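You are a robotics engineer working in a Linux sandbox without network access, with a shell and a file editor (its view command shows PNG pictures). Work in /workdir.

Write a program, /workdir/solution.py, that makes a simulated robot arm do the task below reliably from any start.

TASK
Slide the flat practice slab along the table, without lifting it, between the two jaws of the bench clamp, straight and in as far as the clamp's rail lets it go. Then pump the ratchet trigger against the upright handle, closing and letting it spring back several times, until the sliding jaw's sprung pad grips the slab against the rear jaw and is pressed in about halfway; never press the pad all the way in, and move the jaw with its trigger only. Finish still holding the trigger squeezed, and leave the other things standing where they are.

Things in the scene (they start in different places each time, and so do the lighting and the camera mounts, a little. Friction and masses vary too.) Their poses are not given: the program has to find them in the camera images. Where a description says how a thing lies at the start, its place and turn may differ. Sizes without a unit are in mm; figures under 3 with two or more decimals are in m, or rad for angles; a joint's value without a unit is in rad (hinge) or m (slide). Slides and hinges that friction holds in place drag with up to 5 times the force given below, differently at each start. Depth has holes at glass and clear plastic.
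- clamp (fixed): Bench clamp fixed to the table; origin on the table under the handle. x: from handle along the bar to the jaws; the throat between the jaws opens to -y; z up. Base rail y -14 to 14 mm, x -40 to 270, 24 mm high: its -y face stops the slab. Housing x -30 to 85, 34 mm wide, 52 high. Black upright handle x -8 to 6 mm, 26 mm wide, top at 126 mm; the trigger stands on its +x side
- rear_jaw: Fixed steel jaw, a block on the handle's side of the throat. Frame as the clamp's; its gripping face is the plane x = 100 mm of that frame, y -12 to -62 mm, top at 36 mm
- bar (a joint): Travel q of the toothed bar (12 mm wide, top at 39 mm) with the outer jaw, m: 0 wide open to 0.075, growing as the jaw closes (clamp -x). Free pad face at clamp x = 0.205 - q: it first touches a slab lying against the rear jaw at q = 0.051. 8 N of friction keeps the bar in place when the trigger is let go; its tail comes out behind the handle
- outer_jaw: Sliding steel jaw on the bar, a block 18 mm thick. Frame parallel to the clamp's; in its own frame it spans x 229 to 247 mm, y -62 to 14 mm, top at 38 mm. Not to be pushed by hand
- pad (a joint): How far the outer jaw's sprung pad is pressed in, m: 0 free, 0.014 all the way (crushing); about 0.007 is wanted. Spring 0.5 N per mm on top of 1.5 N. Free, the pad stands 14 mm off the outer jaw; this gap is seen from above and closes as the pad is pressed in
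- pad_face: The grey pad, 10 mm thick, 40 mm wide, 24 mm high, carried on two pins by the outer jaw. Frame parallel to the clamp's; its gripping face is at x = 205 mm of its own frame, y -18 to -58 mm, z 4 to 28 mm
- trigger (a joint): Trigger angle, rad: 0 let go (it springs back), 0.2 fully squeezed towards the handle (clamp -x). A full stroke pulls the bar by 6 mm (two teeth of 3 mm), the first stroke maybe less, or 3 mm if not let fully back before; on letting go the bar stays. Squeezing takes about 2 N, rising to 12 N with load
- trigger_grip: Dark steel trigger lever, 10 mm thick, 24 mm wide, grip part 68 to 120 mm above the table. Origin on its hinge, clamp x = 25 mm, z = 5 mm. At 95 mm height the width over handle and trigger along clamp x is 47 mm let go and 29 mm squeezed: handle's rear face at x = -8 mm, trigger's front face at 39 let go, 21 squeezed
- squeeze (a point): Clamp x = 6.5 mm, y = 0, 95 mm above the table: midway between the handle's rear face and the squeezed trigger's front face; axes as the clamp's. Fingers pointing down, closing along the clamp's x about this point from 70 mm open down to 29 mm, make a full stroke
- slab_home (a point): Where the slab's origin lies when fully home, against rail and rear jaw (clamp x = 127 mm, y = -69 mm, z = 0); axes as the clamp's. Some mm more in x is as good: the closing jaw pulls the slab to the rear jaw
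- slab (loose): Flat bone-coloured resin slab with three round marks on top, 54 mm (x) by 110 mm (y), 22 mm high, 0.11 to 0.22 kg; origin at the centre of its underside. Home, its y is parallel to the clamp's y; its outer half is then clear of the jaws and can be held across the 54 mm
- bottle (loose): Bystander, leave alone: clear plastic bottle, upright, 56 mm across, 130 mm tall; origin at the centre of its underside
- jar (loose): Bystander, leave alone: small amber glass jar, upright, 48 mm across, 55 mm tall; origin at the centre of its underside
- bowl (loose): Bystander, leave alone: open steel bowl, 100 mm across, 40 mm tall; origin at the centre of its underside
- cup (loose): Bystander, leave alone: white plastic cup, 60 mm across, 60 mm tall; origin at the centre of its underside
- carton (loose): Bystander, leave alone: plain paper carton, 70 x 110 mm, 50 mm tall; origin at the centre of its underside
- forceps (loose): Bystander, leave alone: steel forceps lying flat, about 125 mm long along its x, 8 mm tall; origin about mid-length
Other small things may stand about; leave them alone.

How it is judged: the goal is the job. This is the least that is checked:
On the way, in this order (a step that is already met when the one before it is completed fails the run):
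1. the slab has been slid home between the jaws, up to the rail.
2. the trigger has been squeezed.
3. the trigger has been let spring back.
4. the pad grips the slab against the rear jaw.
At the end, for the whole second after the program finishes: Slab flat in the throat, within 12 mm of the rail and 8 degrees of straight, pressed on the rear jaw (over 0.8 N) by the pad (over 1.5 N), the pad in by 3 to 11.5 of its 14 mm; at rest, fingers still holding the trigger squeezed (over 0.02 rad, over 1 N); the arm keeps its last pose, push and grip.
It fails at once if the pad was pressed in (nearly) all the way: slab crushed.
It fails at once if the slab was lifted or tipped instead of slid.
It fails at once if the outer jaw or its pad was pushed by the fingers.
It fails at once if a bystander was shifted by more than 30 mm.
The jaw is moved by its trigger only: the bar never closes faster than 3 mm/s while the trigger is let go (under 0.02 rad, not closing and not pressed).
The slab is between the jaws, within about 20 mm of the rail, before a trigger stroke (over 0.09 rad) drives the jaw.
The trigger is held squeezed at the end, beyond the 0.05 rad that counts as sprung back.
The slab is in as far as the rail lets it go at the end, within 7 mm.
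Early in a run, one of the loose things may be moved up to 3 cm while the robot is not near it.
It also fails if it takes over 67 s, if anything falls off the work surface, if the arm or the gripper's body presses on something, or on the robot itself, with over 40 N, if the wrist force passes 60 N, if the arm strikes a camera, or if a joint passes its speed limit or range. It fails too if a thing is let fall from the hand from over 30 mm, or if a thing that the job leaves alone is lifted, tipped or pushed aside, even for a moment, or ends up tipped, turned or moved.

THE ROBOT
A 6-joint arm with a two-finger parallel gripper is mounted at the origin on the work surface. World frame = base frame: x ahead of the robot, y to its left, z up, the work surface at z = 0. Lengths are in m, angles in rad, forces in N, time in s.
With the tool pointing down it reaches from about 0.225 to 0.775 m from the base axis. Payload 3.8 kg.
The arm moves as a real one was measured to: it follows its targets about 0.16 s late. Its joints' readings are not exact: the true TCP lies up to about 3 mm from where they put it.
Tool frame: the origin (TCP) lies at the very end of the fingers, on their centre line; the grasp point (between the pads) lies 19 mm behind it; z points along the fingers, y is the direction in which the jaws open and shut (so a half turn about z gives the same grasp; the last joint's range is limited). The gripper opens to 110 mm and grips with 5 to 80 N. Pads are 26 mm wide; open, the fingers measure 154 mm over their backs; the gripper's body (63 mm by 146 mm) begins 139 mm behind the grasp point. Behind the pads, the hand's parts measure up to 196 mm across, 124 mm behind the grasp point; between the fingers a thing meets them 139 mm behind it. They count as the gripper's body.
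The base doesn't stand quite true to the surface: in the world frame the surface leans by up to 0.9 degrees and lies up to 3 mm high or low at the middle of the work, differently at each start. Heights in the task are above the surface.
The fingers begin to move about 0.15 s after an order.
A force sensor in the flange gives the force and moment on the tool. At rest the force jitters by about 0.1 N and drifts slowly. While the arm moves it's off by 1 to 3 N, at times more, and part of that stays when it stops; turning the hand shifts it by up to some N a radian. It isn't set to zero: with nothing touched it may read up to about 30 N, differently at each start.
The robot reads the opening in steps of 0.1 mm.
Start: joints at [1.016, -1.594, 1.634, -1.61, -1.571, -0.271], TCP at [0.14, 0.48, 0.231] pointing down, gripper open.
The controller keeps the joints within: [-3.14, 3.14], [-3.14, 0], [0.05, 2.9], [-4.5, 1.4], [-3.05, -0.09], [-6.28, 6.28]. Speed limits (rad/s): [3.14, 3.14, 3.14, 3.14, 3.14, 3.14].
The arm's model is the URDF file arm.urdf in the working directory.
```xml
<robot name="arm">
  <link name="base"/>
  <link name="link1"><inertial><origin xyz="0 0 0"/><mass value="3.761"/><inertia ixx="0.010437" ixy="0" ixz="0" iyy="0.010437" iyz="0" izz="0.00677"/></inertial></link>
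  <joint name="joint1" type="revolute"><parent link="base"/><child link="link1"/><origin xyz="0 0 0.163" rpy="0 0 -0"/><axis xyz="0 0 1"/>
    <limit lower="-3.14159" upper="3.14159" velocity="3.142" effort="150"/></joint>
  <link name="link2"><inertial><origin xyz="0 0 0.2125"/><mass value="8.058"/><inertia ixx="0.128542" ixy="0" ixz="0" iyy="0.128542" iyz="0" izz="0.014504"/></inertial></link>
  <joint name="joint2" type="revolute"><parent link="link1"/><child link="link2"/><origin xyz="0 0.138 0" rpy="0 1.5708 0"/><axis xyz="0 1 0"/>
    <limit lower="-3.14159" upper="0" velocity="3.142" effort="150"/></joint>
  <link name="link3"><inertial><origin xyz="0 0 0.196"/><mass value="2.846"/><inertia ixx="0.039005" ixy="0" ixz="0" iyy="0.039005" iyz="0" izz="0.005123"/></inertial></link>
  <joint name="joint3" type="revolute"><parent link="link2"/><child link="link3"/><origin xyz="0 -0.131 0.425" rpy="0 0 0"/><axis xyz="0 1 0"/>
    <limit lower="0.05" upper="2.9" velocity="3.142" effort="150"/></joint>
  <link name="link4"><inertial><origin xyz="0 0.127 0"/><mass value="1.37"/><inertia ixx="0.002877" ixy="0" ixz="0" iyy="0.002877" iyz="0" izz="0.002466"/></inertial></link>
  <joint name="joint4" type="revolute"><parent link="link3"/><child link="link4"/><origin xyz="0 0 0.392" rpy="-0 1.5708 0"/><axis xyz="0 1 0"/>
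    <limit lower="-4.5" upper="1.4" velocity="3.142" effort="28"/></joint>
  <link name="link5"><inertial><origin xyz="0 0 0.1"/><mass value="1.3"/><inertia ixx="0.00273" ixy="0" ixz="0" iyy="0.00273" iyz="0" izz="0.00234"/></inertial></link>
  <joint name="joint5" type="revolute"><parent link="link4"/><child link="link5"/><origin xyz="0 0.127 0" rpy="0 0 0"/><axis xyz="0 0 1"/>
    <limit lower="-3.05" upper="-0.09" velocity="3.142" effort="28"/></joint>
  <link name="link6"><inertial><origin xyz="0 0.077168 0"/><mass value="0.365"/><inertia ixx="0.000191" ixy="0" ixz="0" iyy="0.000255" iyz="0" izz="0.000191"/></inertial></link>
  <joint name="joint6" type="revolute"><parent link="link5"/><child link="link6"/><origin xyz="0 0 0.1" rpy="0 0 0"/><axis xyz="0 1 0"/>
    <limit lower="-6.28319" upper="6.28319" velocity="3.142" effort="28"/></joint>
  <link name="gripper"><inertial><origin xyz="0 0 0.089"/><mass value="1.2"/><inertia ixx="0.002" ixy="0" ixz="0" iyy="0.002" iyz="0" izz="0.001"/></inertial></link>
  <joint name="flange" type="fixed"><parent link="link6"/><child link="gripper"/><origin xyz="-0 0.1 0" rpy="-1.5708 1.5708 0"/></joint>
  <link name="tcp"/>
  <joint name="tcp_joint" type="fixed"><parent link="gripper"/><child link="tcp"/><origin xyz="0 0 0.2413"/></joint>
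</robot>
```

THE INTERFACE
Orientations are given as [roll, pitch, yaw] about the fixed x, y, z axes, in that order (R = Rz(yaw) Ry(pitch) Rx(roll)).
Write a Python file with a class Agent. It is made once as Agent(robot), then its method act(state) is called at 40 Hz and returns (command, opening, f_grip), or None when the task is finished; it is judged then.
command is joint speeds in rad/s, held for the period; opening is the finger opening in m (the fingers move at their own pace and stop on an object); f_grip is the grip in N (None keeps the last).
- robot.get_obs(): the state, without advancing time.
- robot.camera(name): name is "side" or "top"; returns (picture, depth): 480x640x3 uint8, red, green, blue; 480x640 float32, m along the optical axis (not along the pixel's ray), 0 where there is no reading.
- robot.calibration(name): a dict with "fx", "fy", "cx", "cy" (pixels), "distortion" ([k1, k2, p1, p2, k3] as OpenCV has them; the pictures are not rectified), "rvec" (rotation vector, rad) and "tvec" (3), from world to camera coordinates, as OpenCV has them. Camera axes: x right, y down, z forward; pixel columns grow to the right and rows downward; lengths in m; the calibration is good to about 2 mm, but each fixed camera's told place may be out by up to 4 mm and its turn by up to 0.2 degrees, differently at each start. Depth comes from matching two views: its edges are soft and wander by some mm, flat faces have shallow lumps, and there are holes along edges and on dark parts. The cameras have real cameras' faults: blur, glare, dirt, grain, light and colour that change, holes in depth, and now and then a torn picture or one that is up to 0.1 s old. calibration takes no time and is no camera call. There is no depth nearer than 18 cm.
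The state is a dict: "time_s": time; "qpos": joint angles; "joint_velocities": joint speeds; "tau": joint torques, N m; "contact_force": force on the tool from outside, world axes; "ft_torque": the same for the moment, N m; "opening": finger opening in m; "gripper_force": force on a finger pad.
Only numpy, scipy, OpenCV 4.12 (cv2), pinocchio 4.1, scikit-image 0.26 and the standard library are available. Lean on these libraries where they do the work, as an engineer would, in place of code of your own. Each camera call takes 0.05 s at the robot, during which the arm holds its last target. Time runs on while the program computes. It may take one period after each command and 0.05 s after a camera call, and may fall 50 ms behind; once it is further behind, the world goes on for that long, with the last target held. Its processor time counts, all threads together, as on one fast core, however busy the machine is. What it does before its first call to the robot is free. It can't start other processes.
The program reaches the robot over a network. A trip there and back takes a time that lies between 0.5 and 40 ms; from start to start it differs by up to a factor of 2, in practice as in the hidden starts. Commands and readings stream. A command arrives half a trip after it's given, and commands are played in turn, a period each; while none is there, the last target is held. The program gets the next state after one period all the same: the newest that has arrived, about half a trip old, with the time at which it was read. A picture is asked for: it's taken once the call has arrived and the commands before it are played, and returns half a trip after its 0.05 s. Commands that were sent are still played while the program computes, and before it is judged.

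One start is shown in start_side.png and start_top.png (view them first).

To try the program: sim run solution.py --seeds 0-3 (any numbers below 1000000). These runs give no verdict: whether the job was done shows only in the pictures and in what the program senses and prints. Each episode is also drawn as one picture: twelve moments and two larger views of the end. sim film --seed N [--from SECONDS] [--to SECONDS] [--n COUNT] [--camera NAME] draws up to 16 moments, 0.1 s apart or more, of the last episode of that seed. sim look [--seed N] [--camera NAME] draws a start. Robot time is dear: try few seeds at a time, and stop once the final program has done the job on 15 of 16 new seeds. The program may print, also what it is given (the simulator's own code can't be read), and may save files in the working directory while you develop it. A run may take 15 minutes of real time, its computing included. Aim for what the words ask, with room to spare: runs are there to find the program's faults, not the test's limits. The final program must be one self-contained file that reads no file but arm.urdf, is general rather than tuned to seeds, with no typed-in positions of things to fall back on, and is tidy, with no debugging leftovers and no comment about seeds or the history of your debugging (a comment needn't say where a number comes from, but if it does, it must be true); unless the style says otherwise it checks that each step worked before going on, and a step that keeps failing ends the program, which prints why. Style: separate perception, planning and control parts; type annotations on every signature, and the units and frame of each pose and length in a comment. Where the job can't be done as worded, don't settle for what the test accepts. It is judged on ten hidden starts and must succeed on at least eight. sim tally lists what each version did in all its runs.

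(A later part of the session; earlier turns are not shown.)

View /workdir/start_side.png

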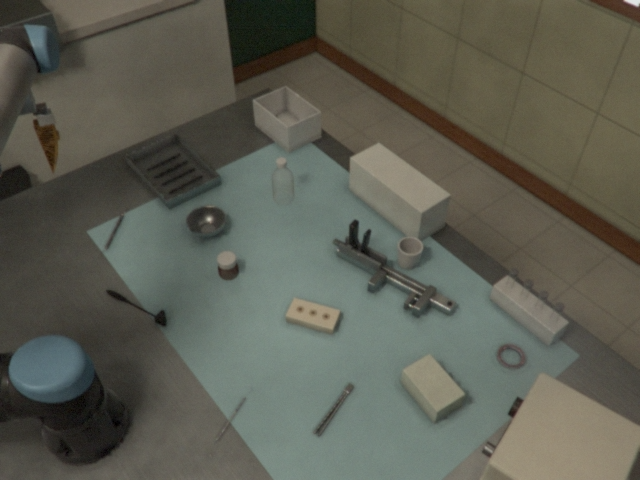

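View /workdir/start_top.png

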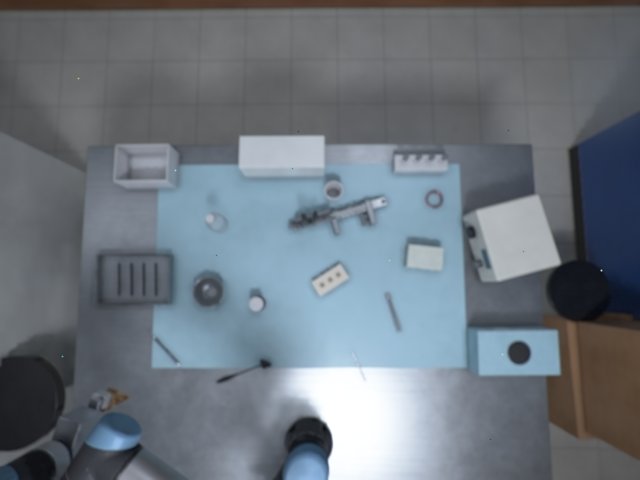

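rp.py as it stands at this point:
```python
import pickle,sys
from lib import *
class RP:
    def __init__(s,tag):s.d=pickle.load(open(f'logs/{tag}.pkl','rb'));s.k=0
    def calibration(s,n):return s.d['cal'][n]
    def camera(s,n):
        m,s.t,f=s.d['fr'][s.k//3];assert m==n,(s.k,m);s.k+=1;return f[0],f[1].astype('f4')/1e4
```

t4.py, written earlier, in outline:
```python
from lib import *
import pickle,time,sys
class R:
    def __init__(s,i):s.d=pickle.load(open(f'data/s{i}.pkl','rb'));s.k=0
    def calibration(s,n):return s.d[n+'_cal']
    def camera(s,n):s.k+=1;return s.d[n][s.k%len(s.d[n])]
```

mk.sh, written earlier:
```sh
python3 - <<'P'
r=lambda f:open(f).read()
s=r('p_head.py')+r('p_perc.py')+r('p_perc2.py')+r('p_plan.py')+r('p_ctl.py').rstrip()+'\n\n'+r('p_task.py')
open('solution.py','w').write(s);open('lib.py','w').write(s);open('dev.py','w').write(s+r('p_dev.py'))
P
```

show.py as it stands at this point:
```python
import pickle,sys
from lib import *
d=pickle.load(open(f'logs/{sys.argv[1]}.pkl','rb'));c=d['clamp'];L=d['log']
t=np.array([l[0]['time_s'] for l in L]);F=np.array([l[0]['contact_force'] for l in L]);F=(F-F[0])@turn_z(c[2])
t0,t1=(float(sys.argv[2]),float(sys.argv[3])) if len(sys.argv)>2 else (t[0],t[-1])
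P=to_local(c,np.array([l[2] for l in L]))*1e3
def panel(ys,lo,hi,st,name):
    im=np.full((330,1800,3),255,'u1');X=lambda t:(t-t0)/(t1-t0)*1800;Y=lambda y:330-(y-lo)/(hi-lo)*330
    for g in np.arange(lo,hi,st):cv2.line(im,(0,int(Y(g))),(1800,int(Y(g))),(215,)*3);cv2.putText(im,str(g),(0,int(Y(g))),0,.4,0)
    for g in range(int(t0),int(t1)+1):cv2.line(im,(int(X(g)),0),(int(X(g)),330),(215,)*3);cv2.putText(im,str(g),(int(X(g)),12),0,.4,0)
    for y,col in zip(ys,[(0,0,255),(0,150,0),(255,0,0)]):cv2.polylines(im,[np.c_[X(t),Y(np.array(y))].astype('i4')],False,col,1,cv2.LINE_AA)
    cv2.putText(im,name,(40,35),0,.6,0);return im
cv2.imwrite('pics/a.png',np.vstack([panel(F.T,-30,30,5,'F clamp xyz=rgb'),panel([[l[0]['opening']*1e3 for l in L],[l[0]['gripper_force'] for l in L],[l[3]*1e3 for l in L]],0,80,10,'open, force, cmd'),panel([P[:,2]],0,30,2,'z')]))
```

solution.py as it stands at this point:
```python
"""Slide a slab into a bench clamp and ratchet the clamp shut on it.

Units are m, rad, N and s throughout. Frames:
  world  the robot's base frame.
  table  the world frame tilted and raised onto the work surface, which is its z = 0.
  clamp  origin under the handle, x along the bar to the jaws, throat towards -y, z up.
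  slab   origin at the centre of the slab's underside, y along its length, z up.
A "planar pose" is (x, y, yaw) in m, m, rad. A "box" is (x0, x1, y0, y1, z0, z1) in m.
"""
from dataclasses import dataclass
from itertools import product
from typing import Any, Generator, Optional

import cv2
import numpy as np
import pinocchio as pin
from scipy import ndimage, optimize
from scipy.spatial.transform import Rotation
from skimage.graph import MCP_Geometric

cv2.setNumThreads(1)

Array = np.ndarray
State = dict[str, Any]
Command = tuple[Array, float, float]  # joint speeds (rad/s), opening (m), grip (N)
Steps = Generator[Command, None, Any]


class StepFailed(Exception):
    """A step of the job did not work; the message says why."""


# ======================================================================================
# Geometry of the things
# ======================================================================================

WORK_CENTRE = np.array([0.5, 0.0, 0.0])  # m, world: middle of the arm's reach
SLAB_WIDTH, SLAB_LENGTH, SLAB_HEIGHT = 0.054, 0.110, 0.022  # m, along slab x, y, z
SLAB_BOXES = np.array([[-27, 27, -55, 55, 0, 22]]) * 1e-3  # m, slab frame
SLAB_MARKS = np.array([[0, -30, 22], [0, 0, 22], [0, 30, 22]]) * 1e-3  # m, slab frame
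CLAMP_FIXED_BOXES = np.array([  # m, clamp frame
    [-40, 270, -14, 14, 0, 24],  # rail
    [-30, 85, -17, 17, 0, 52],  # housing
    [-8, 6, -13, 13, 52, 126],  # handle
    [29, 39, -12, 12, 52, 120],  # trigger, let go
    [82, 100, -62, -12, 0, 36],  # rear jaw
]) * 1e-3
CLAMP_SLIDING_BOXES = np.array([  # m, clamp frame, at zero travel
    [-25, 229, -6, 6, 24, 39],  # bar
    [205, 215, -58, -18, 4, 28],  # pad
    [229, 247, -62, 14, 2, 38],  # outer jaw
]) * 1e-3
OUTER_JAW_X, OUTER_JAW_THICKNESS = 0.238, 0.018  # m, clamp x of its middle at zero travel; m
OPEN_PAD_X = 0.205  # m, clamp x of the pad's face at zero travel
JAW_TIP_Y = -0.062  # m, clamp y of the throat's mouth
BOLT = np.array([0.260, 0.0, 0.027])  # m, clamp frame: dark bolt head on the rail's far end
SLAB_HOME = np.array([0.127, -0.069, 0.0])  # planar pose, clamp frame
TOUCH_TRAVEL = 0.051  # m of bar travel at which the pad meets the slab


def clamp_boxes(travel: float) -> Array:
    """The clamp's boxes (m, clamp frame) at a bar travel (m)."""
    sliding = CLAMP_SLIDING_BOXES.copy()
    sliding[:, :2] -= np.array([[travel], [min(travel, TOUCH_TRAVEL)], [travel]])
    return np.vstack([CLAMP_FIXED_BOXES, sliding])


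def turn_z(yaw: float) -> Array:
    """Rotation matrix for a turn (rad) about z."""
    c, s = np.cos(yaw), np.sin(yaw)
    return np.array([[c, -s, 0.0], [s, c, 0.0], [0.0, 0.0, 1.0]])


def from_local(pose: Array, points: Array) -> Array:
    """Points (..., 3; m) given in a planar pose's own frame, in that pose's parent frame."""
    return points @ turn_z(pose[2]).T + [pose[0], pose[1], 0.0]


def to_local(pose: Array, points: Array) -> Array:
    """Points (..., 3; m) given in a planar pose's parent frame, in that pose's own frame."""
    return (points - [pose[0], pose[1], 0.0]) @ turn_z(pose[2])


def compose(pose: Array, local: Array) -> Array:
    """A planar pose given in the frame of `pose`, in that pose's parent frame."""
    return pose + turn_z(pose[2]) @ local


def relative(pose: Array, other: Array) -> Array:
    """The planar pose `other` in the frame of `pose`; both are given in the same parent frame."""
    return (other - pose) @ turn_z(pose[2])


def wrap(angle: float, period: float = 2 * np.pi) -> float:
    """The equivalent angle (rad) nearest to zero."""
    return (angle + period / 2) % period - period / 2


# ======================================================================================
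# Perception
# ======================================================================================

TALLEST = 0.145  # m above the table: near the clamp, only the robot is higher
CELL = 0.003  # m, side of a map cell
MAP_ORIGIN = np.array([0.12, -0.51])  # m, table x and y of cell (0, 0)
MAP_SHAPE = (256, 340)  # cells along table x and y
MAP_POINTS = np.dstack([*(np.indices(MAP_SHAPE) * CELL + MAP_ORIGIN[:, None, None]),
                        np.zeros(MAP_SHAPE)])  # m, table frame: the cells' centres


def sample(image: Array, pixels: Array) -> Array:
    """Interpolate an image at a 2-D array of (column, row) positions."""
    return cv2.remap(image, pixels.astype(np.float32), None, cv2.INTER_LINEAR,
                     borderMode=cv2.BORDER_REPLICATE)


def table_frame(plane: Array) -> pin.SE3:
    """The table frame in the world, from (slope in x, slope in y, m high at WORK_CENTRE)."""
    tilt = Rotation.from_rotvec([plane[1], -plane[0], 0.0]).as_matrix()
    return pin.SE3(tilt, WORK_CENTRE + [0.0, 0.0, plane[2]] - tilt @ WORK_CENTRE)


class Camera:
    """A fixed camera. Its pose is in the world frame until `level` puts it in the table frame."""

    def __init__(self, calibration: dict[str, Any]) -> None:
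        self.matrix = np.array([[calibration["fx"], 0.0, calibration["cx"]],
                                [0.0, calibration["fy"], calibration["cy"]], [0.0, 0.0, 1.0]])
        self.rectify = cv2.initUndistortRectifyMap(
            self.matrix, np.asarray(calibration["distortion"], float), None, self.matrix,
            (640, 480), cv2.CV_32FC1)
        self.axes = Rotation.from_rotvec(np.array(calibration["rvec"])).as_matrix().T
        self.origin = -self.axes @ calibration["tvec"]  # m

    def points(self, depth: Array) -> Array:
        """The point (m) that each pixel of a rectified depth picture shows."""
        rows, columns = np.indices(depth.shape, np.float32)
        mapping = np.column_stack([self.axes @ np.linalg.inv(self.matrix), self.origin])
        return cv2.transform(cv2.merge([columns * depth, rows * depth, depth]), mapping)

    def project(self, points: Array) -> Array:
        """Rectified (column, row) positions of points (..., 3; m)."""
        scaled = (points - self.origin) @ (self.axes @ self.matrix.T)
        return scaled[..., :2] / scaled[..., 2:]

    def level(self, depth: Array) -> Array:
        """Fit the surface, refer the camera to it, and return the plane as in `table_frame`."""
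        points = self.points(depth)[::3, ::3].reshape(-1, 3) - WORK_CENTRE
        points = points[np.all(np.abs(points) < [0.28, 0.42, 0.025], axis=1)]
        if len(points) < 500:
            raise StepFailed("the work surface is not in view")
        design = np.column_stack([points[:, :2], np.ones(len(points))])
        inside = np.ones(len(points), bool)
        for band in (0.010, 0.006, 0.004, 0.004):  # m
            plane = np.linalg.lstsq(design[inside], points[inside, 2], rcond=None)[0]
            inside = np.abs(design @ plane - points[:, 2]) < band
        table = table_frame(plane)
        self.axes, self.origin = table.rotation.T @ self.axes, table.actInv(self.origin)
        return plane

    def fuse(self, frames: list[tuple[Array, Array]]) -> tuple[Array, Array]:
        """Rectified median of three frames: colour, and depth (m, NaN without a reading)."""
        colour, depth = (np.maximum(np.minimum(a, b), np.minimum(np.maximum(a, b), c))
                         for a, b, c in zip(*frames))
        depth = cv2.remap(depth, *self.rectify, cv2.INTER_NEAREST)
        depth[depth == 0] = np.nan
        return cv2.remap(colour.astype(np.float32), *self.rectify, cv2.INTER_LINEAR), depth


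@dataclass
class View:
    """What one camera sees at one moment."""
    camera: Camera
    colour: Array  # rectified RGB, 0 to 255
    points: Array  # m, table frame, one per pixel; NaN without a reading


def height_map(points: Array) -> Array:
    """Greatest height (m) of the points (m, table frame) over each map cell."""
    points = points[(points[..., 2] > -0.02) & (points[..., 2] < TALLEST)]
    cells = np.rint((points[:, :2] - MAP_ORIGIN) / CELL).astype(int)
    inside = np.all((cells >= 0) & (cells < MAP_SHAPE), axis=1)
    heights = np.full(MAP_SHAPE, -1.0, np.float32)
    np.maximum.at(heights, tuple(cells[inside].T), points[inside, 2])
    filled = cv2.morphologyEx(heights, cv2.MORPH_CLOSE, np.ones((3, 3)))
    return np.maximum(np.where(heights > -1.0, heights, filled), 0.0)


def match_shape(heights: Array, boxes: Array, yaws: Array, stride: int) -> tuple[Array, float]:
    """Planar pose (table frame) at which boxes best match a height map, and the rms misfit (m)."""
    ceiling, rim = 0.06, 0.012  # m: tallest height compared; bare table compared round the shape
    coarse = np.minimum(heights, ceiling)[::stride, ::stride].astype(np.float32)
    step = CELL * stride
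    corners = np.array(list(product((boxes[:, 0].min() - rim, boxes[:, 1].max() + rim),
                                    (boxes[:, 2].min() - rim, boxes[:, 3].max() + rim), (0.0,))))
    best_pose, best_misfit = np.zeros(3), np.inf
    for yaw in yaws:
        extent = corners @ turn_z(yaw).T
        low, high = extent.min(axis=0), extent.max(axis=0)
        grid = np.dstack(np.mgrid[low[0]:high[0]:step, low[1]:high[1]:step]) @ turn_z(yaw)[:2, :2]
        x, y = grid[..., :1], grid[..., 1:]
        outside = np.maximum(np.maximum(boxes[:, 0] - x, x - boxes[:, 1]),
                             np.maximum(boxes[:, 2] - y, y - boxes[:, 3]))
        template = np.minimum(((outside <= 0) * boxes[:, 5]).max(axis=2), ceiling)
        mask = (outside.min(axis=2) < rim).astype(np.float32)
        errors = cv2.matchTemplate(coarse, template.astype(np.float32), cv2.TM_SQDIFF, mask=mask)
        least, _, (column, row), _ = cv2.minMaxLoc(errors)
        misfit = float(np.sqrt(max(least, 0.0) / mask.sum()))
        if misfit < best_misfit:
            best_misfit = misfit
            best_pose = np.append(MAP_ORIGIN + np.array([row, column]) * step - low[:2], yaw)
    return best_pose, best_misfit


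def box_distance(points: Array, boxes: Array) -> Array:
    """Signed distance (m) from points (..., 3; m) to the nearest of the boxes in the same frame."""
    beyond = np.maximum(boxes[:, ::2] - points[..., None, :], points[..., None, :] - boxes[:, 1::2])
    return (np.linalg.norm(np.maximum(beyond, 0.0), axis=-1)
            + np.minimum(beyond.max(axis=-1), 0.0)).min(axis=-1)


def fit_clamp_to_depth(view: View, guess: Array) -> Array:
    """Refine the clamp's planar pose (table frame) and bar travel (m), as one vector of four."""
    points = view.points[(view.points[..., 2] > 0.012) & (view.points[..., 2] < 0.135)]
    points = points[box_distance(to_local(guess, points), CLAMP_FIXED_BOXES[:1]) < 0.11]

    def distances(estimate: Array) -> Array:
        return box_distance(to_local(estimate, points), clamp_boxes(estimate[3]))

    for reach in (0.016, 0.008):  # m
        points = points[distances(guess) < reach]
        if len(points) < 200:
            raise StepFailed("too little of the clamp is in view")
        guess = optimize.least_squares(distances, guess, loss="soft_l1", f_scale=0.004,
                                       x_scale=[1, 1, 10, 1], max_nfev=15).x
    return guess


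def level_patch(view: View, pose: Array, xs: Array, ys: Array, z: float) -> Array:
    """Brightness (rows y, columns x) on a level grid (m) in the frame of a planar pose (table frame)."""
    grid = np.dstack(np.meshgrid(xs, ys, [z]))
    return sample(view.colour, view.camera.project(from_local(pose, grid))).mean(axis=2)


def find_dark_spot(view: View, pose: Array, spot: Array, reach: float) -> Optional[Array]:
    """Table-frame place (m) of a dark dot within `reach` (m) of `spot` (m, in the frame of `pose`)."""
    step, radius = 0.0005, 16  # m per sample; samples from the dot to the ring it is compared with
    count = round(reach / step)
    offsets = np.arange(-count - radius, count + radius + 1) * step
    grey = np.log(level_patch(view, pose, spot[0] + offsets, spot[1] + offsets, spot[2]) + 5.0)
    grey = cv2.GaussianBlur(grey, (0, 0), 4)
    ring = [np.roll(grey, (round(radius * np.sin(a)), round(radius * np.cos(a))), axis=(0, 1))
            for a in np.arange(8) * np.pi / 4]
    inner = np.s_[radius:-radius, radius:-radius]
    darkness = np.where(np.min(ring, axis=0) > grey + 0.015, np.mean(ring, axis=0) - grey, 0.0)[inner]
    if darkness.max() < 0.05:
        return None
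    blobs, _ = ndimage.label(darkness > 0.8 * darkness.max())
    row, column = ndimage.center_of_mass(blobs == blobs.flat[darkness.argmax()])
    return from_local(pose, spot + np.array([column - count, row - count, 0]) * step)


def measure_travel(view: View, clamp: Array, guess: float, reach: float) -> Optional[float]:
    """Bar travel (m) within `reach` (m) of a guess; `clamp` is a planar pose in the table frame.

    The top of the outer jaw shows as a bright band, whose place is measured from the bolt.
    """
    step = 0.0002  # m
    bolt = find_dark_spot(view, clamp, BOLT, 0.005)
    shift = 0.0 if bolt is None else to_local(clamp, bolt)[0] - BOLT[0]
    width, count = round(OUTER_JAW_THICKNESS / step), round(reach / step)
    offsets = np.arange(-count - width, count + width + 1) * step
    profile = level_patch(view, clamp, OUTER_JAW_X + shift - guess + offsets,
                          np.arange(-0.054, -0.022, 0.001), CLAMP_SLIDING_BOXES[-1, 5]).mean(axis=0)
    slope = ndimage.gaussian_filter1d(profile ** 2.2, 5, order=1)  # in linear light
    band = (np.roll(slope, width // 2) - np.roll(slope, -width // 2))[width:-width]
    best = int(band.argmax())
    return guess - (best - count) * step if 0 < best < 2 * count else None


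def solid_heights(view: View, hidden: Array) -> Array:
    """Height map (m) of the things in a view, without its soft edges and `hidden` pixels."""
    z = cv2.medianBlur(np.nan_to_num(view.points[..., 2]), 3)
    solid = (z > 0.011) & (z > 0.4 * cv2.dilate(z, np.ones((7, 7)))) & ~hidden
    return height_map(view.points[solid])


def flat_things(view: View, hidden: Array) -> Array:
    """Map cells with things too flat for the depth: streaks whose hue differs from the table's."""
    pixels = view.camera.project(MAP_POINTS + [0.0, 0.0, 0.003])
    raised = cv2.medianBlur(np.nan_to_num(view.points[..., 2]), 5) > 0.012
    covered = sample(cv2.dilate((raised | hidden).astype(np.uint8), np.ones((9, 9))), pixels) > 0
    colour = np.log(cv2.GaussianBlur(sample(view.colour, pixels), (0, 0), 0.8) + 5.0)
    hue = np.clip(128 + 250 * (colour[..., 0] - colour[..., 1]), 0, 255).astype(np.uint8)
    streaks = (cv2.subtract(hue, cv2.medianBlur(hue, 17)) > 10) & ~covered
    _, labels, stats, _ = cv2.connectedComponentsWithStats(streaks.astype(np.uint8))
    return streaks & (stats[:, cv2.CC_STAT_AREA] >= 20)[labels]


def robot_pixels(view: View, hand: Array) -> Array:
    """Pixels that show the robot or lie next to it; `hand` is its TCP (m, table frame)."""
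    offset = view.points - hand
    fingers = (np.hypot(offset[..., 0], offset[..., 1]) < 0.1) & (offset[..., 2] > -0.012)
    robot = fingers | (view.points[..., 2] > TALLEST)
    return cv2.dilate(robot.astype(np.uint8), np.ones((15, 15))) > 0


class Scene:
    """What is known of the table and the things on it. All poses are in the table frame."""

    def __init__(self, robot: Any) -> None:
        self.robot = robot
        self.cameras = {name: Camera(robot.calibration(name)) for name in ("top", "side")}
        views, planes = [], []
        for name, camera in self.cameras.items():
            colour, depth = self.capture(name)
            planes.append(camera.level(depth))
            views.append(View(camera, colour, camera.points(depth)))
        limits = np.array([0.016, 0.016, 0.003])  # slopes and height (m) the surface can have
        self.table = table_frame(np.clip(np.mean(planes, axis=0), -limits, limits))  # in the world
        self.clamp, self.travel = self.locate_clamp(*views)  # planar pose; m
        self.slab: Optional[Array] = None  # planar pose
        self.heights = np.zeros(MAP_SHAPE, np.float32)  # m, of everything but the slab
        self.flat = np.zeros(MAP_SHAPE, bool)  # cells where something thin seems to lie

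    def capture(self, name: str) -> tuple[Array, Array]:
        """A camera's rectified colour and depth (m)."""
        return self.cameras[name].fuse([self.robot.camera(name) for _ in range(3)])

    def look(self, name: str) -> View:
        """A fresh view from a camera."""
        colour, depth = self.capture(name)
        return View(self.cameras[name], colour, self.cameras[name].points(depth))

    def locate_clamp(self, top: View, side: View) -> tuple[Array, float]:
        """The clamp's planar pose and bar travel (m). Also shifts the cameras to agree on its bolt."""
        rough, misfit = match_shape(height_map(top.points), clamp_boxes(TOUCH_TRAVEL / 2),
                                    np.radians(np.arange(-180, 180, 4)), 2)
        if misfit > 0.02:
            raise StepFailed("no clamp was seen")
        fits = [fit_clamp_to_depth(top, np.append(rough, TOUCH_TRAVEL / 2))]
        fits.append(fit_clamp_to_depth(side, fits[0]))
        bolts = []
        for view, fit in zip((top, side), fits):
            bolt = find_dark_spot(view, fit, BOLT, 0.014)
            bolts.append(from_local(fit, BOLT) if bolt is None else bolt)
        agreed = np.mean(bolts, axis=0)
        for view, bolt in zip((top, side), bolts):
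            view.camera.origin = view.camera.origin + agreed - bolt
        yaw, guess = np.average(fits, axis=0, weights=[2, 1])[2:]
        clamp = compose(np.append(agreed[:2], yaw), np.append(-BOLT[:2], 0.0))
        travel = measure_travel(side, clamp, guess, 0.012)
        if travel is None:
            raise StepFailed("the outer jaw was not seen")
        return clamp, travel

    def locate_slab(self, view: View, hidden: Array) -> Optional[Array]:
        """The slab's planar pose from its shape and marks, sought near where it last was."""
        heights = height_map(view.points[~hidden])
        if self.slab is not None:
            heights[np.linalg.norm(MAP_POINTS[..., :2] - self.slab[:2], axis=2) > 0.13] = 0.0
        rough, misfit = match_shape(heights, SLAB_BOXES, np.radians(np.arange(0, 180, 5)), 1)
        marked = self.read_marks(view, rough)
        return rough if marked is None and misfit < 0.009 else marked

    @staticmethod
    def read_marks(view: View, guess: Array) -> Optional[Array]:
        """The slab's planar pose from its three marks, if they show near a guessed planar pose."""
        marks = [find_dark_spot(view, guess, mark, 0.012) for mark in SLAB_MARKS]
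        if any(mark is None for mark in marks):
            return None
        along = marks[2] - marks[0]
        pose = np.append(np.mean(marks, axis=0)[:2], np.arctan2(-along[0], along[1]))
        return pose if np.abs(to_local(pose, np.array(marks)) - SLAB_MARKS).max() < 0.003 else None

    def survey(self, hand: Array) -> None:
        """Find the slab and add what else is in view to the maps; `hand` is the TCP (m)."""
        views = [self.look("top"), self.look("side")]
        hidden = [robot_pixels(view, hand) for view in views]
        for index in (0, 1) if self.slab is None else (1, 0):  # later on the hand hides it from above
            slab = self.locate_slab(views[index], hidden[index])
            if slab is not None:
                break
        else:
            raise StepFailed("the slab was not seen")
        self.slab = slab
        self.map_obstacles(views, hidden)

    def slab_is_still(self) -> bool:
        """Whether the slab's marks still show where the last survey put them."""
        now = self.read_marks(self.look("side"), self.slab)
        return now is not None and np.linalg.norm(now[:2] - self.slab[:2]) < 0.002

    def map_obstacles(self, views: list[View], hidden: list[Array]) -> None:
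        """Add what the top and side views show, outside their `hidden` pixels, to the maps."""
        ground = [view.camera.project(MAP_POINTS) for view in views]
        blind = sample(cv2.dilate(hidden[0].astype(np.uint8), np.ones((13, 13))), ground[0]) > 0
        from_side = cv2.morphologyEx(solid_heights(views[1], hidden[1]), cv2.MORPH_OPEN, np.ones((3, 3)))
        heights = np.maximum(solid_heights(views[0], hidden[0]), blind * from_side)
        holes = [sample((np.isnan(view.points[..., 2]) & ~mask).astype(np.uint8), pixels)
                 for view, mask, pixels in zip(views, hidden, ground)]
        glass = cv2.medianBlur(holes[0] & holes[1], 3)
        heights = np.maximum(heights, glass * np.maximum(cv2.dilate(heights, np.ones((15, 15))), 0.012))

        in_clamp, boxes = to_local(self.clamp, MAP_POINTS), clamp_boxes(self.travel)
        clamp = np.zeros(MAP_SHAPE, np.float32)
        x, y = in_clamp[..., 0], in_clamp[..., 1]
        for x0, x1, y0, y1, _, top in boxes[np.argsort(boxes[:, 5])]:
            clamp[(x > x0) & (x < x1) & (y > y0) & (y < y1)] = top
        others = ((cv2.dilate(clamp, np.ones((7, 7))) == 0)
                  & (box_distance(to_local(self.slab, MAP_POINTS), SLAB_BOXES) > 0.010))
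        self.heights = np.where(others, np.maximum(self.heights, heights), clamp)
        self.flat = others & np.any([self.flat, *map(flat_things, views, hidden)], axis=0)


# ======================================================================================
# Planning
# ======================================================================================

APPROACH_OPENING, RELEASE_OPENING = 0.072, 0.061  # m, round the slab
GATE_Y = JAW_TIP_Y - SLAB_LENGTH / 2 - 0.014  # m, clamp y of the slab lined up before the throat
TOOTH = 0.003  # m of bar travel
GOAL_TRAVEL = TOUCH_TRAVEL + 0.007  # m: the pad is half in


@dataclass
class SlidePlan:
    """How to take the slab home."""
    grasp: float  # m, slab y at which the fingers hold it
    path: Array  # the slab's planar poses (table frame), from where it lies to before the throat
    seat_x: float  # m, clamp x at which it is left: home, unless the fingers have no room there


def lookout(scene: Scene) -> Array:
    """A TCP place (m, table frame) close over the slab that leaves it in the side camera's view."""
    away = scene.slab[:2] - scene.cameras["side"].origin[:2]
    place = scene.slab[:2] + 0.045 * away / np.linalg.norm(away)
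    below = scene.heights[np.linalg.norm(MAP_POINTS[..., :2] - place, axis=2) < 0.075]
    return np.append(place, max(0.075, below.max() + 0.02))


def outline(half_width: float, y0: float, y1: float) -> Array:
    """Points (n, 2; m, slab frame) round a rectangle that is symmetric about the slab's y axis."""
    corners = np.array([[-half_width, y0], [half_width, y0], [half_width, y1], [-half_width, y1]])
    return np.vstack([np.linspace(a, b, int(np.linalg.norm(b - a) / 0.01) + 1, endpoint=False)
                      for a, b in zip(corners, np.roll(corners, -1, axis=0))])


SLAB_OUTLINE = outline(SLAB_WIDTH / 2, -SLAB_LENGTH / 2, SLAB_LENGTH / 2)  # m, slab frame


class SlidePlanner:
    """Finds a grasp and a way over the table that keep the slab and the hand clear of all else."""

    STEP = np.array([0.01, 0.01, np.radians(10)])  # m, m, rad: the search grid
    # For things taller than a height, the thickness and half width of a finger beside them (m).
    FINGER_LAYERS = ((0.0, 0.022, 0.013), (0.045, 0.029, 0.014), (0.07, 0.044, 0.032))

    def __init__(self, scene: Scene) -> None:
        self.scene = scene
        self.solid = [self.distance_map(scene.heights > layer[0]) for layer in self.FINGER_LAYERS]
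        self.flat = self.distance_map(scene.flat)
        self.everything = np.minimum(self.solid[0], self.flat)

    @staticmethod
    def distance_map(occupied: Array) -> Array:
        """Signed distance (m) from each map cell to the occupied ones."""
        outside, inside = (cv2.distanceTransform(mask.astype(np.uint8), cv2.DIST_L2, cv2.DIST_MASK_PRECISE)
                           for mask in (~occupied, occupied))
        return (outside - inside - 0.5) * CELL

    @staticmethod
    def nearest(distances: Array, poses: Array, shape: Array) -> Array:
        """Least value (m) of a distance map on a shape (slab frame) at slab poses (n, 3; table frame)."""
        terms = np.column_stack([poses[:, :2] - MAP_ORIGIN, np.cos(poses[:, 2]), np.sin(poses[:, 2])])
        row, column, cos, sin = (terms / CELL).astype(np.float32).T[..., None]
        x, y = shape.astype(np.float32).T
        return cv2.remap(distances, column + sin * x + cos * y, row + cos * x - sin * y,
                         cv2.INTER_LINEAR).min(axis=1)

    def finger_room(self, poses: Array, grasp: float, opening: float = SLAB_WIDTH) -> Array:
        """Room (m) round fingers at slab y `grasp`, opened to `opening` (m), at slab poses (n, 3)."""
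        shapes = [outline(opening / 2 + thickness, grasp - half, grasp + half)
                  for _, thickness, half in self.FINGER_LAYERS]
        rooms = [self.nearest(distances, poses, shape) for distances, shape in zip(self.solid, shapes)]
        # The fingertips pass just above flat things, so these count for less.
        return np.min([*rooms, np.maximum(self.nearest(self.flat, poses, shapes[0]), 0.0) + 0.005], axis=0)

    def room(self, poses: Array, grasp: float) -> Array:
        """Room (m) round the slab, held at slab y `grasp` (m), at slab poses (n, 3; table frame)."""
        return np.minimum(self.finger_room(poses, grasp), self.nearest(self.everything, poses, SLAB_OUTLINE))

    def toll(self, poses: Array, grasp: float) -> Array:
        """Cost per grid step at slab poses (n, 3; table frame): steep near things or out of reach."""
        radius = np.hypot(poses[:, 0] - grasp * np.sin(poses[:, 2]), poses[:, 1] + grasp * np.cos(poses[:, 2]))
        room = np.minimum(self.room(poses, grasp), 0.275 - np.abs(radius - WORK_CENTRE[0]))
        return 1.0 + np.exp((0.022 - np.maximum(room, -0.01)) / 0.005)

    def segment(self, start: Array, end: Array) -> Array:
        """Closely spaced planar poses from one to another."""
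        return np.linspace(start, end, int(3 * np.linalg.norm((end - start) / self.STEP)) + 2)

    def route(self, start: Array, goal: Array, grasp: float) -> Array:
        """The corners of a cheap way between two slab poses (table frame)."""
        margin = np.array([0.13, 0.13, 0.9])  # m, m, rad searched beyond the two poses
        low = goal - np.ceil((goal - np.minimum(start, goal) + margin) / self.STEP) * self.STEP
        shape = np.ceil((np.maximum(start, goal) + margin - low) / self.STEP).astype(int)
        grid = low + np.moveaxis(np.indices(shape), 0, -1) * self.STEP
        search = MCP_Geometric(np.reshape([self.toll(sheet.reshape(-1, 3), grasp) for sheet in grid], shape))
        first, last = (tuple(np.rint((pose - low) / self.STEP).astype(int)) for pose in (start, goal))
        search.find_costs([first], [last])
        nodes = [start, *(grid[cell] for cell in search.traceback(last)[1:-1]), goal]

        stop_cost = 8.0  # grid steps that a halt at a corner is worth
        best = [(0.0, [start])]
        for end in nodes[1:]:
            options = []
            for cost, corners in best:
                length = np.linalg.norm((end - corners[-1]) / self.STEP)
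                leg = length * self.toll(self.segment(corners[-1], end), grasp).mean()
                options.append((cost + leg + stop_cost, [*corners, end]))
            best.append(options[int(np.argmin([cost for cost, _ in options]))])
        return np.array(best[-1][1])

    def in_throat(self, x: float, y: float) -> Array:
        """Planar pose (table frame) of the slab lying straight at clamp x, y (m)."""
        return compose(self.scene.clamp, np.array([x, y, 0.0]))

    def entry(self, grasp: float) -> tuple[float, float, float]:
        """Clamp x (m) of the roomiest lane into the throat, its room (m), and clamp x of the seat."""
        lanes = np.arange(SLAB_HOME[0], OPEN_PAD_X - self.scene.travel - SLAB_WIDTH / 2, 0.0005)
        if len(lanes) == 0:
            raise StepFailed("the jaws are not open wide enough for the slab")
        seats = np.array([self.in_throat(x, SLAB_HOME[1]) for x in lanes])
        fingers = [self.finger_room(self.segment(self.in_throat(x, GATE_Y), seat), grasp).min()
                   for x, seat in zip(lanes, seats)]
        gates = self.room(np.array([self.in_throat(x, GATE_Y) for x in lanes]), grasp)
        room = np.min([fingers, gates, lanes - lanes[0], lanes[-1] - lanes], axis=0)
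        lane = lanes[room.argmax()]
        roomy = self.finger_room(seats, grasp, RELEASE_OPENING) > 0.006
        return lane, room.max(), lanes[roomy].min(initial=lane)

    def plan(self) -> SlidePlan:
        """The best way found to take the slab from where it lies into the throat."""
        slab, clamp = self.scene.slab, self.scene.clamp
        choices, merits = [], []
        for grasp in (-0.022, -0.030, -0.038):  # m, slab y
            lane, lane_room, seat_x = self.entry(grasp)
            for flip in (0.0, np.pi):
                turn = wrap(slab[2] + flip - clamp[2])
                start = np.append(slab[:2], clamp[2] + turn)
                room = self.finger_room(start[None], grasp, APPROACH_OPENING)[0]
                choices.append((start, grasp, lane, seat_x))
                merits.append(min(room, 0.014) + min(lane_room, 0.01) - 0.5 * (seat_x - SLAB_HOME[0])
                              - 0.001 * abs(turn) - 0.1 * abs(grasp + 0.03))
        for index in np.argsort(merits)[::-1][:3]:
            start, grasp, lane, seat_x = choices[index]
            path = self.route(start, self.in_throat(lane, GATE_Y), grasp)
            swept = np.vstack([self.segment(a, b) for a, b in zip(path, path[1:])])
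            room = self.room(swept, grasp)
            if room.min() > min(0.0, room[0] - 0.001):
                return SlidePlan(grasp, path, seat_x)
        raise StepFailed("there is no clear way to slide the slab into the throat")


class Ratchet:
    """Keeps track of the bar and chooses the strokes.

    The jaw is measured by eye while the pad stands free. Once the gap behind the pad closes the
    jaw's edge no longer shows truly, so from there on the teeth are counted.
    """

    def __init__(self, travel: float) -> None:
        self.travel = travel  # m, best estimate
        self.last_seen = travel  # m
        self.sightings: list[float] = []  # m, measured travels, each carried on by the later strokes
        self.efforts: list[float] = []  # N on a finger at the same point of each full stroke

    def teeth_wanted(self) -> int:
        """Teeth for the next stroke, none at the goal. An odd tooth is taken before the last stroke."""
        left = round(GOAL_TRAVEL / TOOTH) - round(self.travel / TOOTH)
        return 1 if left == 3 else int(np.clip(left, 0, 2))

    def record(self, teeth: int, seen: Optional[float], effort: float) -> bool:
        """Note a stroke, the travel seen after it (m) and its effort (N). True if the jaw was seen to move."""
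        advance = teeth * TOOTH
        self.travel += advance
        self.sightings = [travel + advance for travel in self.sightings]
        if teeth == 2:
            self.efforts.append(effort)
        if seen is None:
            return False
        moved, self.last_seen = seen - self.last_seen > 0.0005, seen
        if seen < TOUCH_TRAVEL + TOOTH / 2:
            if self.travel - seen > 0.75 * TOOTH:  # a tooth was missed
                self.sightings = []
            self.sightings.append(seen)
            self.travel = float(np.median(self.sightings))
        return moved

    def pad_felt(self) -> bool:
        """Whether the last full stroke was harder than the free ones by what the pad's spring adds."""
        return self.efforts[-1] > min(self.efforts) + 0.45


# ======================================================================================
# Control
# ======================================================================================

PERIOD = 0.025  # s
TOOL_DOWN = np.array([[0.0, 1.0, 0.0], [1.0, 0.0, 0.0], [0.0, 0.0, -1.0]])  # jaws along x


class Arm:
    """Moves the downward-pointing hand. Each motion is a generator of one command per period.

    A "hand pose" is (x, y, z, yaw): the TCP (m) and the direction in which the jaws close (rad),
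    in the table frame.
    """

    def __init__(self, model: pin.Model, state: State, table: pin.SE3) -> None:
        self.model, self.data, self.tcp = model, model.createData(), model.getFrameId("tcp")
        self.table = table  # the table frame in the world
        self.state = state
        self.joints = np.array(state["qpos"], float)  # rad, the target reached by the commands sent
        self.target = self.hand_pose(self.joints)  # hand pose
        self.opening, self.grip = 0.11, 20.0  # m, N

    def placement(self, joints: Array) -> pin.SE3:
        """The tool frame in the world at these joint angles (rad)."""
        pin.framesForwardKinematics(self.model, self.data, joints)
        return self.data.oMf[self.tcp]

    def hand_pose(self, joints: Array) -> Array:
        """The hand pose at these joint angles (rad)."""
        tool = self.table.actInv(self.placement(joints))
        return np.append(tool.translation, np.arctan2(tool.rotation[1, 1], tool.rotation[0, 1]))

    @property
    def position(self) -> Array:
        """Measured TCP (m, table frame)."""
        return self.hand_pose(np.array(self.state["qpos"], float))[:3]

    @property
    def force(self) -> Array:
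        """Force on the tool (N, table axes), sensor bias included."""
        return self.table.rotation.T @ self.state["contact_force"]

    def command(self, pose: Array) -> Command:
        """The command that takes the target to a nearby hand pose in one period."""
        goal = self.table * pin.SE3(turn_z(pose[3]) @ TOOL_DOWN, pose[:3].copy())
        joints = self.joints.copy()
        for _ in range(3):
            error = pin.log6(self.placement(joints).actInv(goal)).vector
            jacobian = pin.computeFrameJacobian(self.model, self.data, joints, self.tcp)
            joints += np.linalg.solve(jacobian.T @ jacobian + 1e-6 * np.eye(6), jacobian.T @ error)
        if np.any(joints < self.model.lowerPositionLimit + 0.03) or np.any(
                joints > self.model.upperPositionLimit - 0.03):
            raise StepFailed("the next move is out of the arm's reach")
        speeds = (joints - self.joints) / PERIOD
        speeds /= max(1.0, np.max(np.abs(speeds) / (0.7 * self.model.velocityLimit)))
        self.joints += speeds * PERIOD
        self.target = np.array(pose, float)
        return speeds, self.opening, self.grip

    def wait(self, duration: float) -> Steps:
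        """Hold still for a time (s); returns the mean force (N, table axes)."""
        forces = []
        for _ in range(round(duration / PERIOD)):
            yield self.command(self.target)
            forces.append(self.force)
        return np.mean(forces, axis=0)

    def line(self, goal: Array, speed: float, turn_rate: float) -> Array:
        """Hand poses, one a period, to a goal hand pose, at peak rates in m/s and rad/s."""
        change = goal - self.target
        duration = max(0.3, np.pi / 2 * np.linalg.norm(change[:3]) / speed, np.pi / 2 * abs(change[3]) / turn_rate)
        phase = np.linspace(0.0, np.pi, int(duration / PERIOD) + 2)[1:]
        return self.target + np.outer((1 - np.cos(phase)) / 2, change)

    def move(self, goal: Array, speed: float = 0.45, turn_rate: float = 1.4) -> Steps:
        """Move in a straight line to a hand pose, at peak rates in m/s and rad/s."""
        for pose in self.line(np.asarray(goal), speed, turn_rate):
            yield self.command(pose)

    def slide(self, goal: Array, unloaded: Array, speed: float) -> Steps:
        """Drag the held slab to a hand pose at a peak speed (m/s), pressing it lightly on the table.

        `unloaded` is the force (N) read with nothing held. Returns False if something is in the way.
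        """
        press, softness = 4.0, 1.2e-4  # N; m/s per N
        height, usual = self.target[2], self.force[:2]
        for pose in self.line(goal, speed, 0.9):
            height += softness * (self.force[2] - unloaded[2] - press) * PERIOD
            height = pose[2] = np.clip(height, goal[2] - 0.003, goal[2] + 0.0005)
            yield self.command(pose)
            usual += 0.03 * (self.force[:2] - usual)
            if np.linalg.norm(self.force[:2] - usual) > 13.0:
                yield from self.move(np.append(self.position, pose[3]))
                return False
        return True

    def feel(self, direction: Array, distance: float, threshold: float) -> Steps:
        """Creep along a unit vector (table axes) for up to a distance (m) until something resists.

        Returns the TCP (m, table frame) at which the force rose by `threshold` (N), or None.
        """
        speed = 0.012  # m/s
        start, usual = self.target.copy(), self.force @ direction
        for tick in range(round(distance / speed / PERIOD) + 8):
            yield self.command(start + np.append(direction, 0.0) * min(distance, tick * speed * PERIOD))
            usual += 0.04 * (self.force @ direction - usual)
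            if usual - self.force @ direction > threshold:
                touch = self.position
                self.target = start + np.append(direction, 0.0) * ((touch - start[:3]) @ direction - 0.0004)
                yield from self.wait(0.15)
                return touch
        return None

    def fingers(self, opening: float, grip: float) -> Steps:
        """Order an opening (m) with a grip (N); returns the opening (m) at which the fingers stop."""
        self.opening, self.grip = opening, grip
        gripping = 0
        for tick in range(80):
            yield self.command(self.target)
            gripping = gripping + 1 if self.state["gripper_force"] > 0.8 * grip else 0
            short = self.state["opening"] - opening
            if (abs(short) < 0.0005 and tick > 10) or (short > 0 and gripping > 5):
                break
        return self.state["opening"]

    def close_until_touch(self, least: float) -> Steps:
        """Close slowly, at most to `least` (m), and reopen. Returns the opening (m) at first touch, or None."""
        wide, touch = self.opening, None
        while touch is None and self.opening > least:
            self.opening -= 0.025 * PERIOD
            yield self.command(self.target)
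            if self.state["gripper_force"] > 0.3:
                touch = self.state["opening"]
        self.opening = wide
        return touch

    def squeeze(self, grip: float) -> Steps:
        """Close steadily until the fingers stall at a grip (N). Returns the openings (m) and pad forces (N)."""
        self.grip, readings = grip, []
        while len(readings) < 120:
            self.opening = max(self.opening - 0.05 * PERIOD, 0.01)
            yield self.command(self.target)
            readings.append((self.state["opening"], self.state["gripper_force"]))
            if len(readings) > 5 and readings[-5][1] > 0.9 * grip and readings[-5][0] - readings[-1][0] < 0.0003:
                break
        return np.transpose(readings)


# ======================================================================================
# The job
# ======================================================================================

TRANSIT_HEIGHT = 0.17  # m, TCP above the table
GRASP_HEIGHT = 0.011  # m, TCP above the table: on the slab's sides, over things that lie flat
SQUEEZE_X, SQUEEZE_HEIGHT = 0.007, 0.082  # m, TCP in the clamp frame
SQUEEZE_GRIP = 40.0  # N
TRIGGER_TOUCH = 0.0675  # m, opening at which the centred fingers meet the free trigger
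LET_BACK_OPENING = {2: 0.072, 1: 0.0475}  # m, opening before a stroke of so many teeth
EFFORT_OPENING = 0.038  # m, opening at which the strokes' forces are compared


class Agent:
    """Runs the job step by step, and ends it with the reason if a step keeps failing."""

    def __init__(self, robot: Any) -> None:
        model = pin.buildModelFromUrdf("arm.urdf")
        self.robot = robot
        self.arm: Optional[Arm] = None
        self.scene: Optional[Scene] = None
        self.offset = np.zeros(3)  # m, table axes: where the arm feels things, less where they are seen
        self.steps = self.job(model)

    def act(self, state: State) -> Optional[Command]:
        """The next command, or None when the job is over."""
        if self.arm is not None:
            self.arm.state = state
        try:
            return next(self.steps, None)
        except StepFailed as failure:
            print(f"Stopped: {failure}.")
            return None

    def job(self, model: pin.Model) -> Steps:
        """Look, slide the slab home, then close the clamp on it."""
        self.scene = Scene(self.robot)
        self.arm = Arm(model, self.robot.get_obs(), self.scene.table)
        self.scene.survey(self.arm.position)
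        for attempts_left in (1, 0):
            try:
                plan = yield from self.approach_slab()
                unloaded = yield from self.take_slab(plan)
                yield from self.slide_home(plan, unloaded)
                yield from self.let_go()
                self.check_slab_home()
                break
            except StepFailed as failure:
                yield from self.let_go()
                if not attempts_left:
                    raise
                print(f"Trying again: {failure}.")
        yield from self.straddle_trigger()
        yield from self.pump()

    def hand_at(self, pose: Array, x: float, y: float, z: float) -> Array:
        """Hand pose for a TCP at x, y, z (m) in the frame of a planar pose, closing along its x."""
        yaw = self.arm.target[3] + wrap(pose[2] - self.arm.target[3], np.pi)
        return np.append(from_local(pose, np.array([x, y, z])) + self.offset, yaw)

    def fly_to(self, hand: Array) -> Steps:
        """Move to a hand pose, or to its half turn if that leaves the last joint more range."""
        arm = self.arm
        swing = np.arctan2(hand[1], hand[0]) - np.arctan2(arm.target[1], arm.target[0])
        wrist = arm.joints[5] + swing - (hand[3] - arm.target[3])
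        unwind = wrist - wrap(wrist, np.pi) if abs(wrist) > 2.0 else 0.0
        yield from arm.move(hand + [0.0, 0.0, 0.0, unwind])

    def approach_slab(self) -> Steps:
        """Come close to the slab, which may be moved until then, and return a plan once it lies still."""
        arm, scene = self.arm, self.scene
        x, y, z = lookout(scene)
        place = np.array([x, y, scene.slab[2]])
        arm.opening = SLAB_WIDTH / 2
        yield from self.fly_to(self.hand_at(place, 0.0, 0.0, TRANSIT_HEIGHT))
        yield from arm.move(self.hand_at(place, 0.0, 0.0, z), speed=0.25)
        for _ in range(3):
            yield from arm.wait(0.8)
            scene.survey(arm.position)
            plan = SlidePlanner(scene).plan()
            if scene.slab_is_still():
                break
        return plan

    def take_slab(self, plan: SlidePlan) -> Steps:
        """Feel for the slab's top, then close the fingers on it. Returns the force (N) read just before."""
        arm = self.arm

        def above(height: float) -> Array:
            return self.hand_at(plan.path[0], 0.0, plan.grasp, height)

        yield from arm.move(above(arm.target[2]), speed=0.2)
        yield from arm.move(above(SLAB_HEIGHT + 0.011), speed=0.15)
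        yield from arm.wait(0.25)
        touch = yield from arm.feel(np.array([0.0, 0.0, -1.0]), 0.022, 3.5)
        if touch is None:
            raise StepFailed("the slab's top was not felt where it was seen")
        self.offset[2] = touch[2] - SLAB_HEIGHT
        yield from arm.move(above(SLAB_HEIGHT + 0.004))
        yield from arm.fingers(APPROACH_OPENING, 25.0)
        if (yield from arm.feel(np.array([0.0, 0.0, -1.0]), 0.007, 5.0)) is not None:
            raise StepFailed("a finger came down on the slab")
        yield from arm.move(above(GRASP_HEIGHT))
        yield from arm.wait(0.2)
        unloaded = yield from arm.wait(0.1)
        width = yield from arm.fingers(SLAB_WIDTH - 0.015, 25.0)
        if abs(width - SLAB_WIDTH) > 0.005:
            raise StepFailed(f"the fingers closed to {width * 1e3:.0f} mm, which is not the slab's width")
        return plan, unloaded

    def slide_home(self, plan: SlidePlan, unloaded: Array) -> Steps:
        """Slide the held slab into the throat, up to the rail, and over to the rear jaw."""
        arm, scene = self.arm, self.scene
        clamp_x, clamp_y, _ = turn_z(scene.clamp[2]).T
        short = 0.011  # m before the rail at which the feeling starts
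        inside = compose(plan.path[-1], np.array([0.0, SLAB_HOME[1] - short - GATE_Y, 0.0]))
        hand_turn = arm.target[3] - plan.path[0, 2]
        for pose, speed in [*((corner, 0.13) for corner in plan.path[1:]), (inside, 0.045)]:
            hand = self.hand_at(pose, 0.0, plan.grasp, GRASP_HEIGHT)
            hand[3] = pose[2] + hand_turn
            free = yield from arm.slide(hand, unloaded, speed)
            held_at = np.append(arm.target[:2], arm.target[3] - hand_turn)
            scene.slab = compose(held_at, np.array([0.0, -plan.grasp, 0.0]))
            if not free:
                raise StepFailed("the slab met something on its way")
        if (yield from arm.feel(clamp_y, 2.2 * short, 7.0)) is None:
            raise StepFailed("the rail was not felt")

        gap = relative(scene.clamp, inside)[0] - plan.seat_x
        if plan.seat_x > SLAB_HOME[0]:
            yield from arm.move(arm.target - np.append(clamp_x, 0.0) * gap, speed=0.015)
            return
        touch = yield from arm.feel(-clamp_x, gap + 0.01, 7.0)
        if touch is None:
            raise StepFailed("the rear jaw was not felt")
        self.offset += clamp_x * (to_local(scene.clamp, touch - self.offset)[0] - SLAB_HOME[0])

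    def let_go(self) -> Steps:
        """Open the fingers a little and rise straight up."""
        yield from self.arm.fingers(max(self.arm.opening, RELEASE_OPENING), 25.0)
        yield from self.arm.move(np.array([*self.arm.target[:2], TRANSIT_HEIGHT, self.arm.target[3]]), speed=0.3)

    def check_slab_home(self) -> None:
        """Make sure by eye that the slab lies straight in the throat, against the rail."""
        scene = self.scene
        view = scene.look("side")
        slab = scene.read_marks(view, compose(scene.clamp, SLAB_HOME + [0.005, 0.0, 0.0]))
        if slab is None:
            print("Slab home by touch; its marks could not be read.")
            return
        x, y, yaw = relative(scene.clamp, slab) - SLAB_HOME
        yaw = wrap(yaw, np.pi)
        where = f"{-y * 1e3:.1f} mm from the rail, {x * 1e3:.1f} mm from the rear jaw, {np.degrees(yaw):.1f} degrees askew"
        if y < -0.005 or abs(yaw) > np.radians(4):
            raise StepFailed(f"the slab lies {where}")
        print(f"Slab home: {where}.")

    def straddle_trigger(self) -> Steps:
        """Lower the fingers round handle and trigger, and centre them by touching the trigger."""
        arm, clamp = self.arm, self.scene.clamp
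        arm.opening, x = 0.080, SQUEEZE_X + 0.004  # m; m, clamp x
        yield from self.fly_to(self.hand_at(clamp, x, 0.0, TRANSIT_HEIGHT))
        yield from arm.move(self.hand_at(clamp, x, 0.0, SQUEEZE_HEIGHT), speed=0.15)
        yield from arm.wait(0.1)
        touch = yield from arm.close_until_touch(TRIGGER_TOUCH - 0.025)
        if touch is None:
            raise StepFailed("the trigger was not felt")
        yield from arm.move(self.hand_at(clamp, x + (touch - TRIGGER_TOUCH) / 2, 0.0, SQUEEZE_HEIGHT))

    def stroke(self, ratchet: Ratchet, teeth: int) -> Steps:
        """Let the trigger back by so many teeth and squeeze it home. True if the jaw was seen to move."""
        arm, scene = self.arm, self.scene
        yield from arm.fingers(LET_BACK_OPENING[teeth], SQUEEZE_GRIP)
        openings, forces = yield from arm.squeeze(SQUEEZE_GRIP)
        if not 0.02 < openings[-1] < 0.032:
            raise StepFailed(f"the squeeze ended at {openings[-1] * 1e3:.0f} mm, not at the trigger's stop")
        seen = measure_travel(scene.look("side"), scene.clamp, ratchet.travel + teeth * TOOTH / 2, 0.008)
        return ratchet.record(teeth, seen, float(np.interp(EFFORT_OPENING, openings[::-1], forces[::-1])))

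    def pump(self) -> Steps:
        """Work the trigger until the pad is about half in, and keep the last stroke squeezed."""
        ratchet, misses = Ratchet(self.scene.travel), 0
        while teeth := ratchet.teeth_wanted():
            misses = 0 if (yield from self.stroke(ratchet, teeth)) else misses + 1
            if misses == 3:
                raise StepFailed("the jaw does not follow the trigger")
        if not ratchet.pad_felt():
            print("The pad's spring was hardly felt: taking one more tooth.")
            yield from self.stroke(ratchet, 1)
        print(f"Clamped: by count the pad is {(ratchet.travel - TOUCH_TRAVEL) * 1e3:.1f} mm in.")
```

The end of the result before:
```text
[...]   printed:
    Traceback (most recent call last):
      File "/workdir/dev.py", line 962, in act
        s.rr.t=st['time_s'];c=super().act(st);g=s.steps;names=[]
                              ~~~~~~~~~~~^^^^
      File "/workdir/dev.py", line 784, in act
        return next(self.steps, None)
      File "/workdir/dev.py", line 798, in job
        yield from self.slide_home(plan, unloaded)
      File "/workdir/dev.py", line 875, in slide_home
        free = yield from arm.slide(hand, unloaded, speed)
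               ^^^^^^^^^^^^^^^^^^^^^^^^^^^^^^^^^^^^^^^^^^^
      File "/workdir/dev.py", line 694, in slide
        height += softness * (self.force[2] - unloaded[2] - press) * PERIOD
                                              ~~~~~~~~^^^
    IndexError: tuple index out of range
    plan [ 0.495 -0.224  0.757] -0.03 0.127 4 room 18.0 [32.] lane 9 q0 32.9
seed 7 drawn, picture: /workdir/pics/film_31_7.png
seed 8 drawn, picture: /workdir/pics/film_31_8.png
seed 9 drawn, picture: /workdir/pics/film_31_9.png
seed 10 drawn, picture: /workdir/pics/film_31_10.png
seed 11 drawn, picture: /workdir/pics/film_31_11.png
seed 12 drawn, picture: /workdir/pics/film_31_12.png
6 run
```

```bash
cd /workdir; sed -i 's/return plan, unloaded/return unloaded/' p_task.py; sh mk.sh; grep -n "return unloaded" solution.py; sim run dev.py --seeds 8-8
cat > mp.py <<'E'
from rp import *
from t4 import drawplan
ims=[]
for tag in sys.argv[1:]:
    r=RP(tag);S=Scene(r);S.survey(np.array([.14,.48,.23]));s0=S.slab
    t=r.d['fr'][4][1];hand=[l[2] for l in r.d['log'] if l[0]['time_s']>=t][0];S.survey(hand);P=SlidePlanner(S).plan()
    print(tag,'moved',((S.slab-s0)*1e3).round(),S.slab_is_still())
    ims.append(np.vstack([drawplan(S,P),r.d['fr'][5][2][0][100:440,80:560,::-1]]))
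while len(ims)%4:ims.append(ims[0]*0)
cv2.imwrite('pics/a.png',np.vstack([np.hstack(ims[k:k+4]) for k in range(0,len(ims),4)]))
E
```

```text
863:        return unloaded
seed 8: ran (37.79 s, 1.18 s of it while the program computed)
  peaks (forces smoothed over 0.04 s; joint_speed as a share of its limit): {'wrist_N': 17.53, 'joint_speed': 0.4}
  printed:
    plan [ 0.469 -0.051  0.741] -0.03 0.1405 4 room 2.0 [7.] lane 14 q0 18.3
    Slab home by touch; its marks could not be read.
     [2 26.3 3.91N] [2 32.3 3.89N] [2 38.1 3.88N] [2 43.7 3.88N] [2 49.8 3.88N] [2 54.9 4.39N] 56.1
    Clamped: by count the pad is 5.1 mm in.
    tag 096376 offset [ 0.   0.  -0.9] press [1.6 4.6 6.4] end 0.026625 40
seed 8 drawn, picture: /workdir/pics/film_32_8.png
1 run
```

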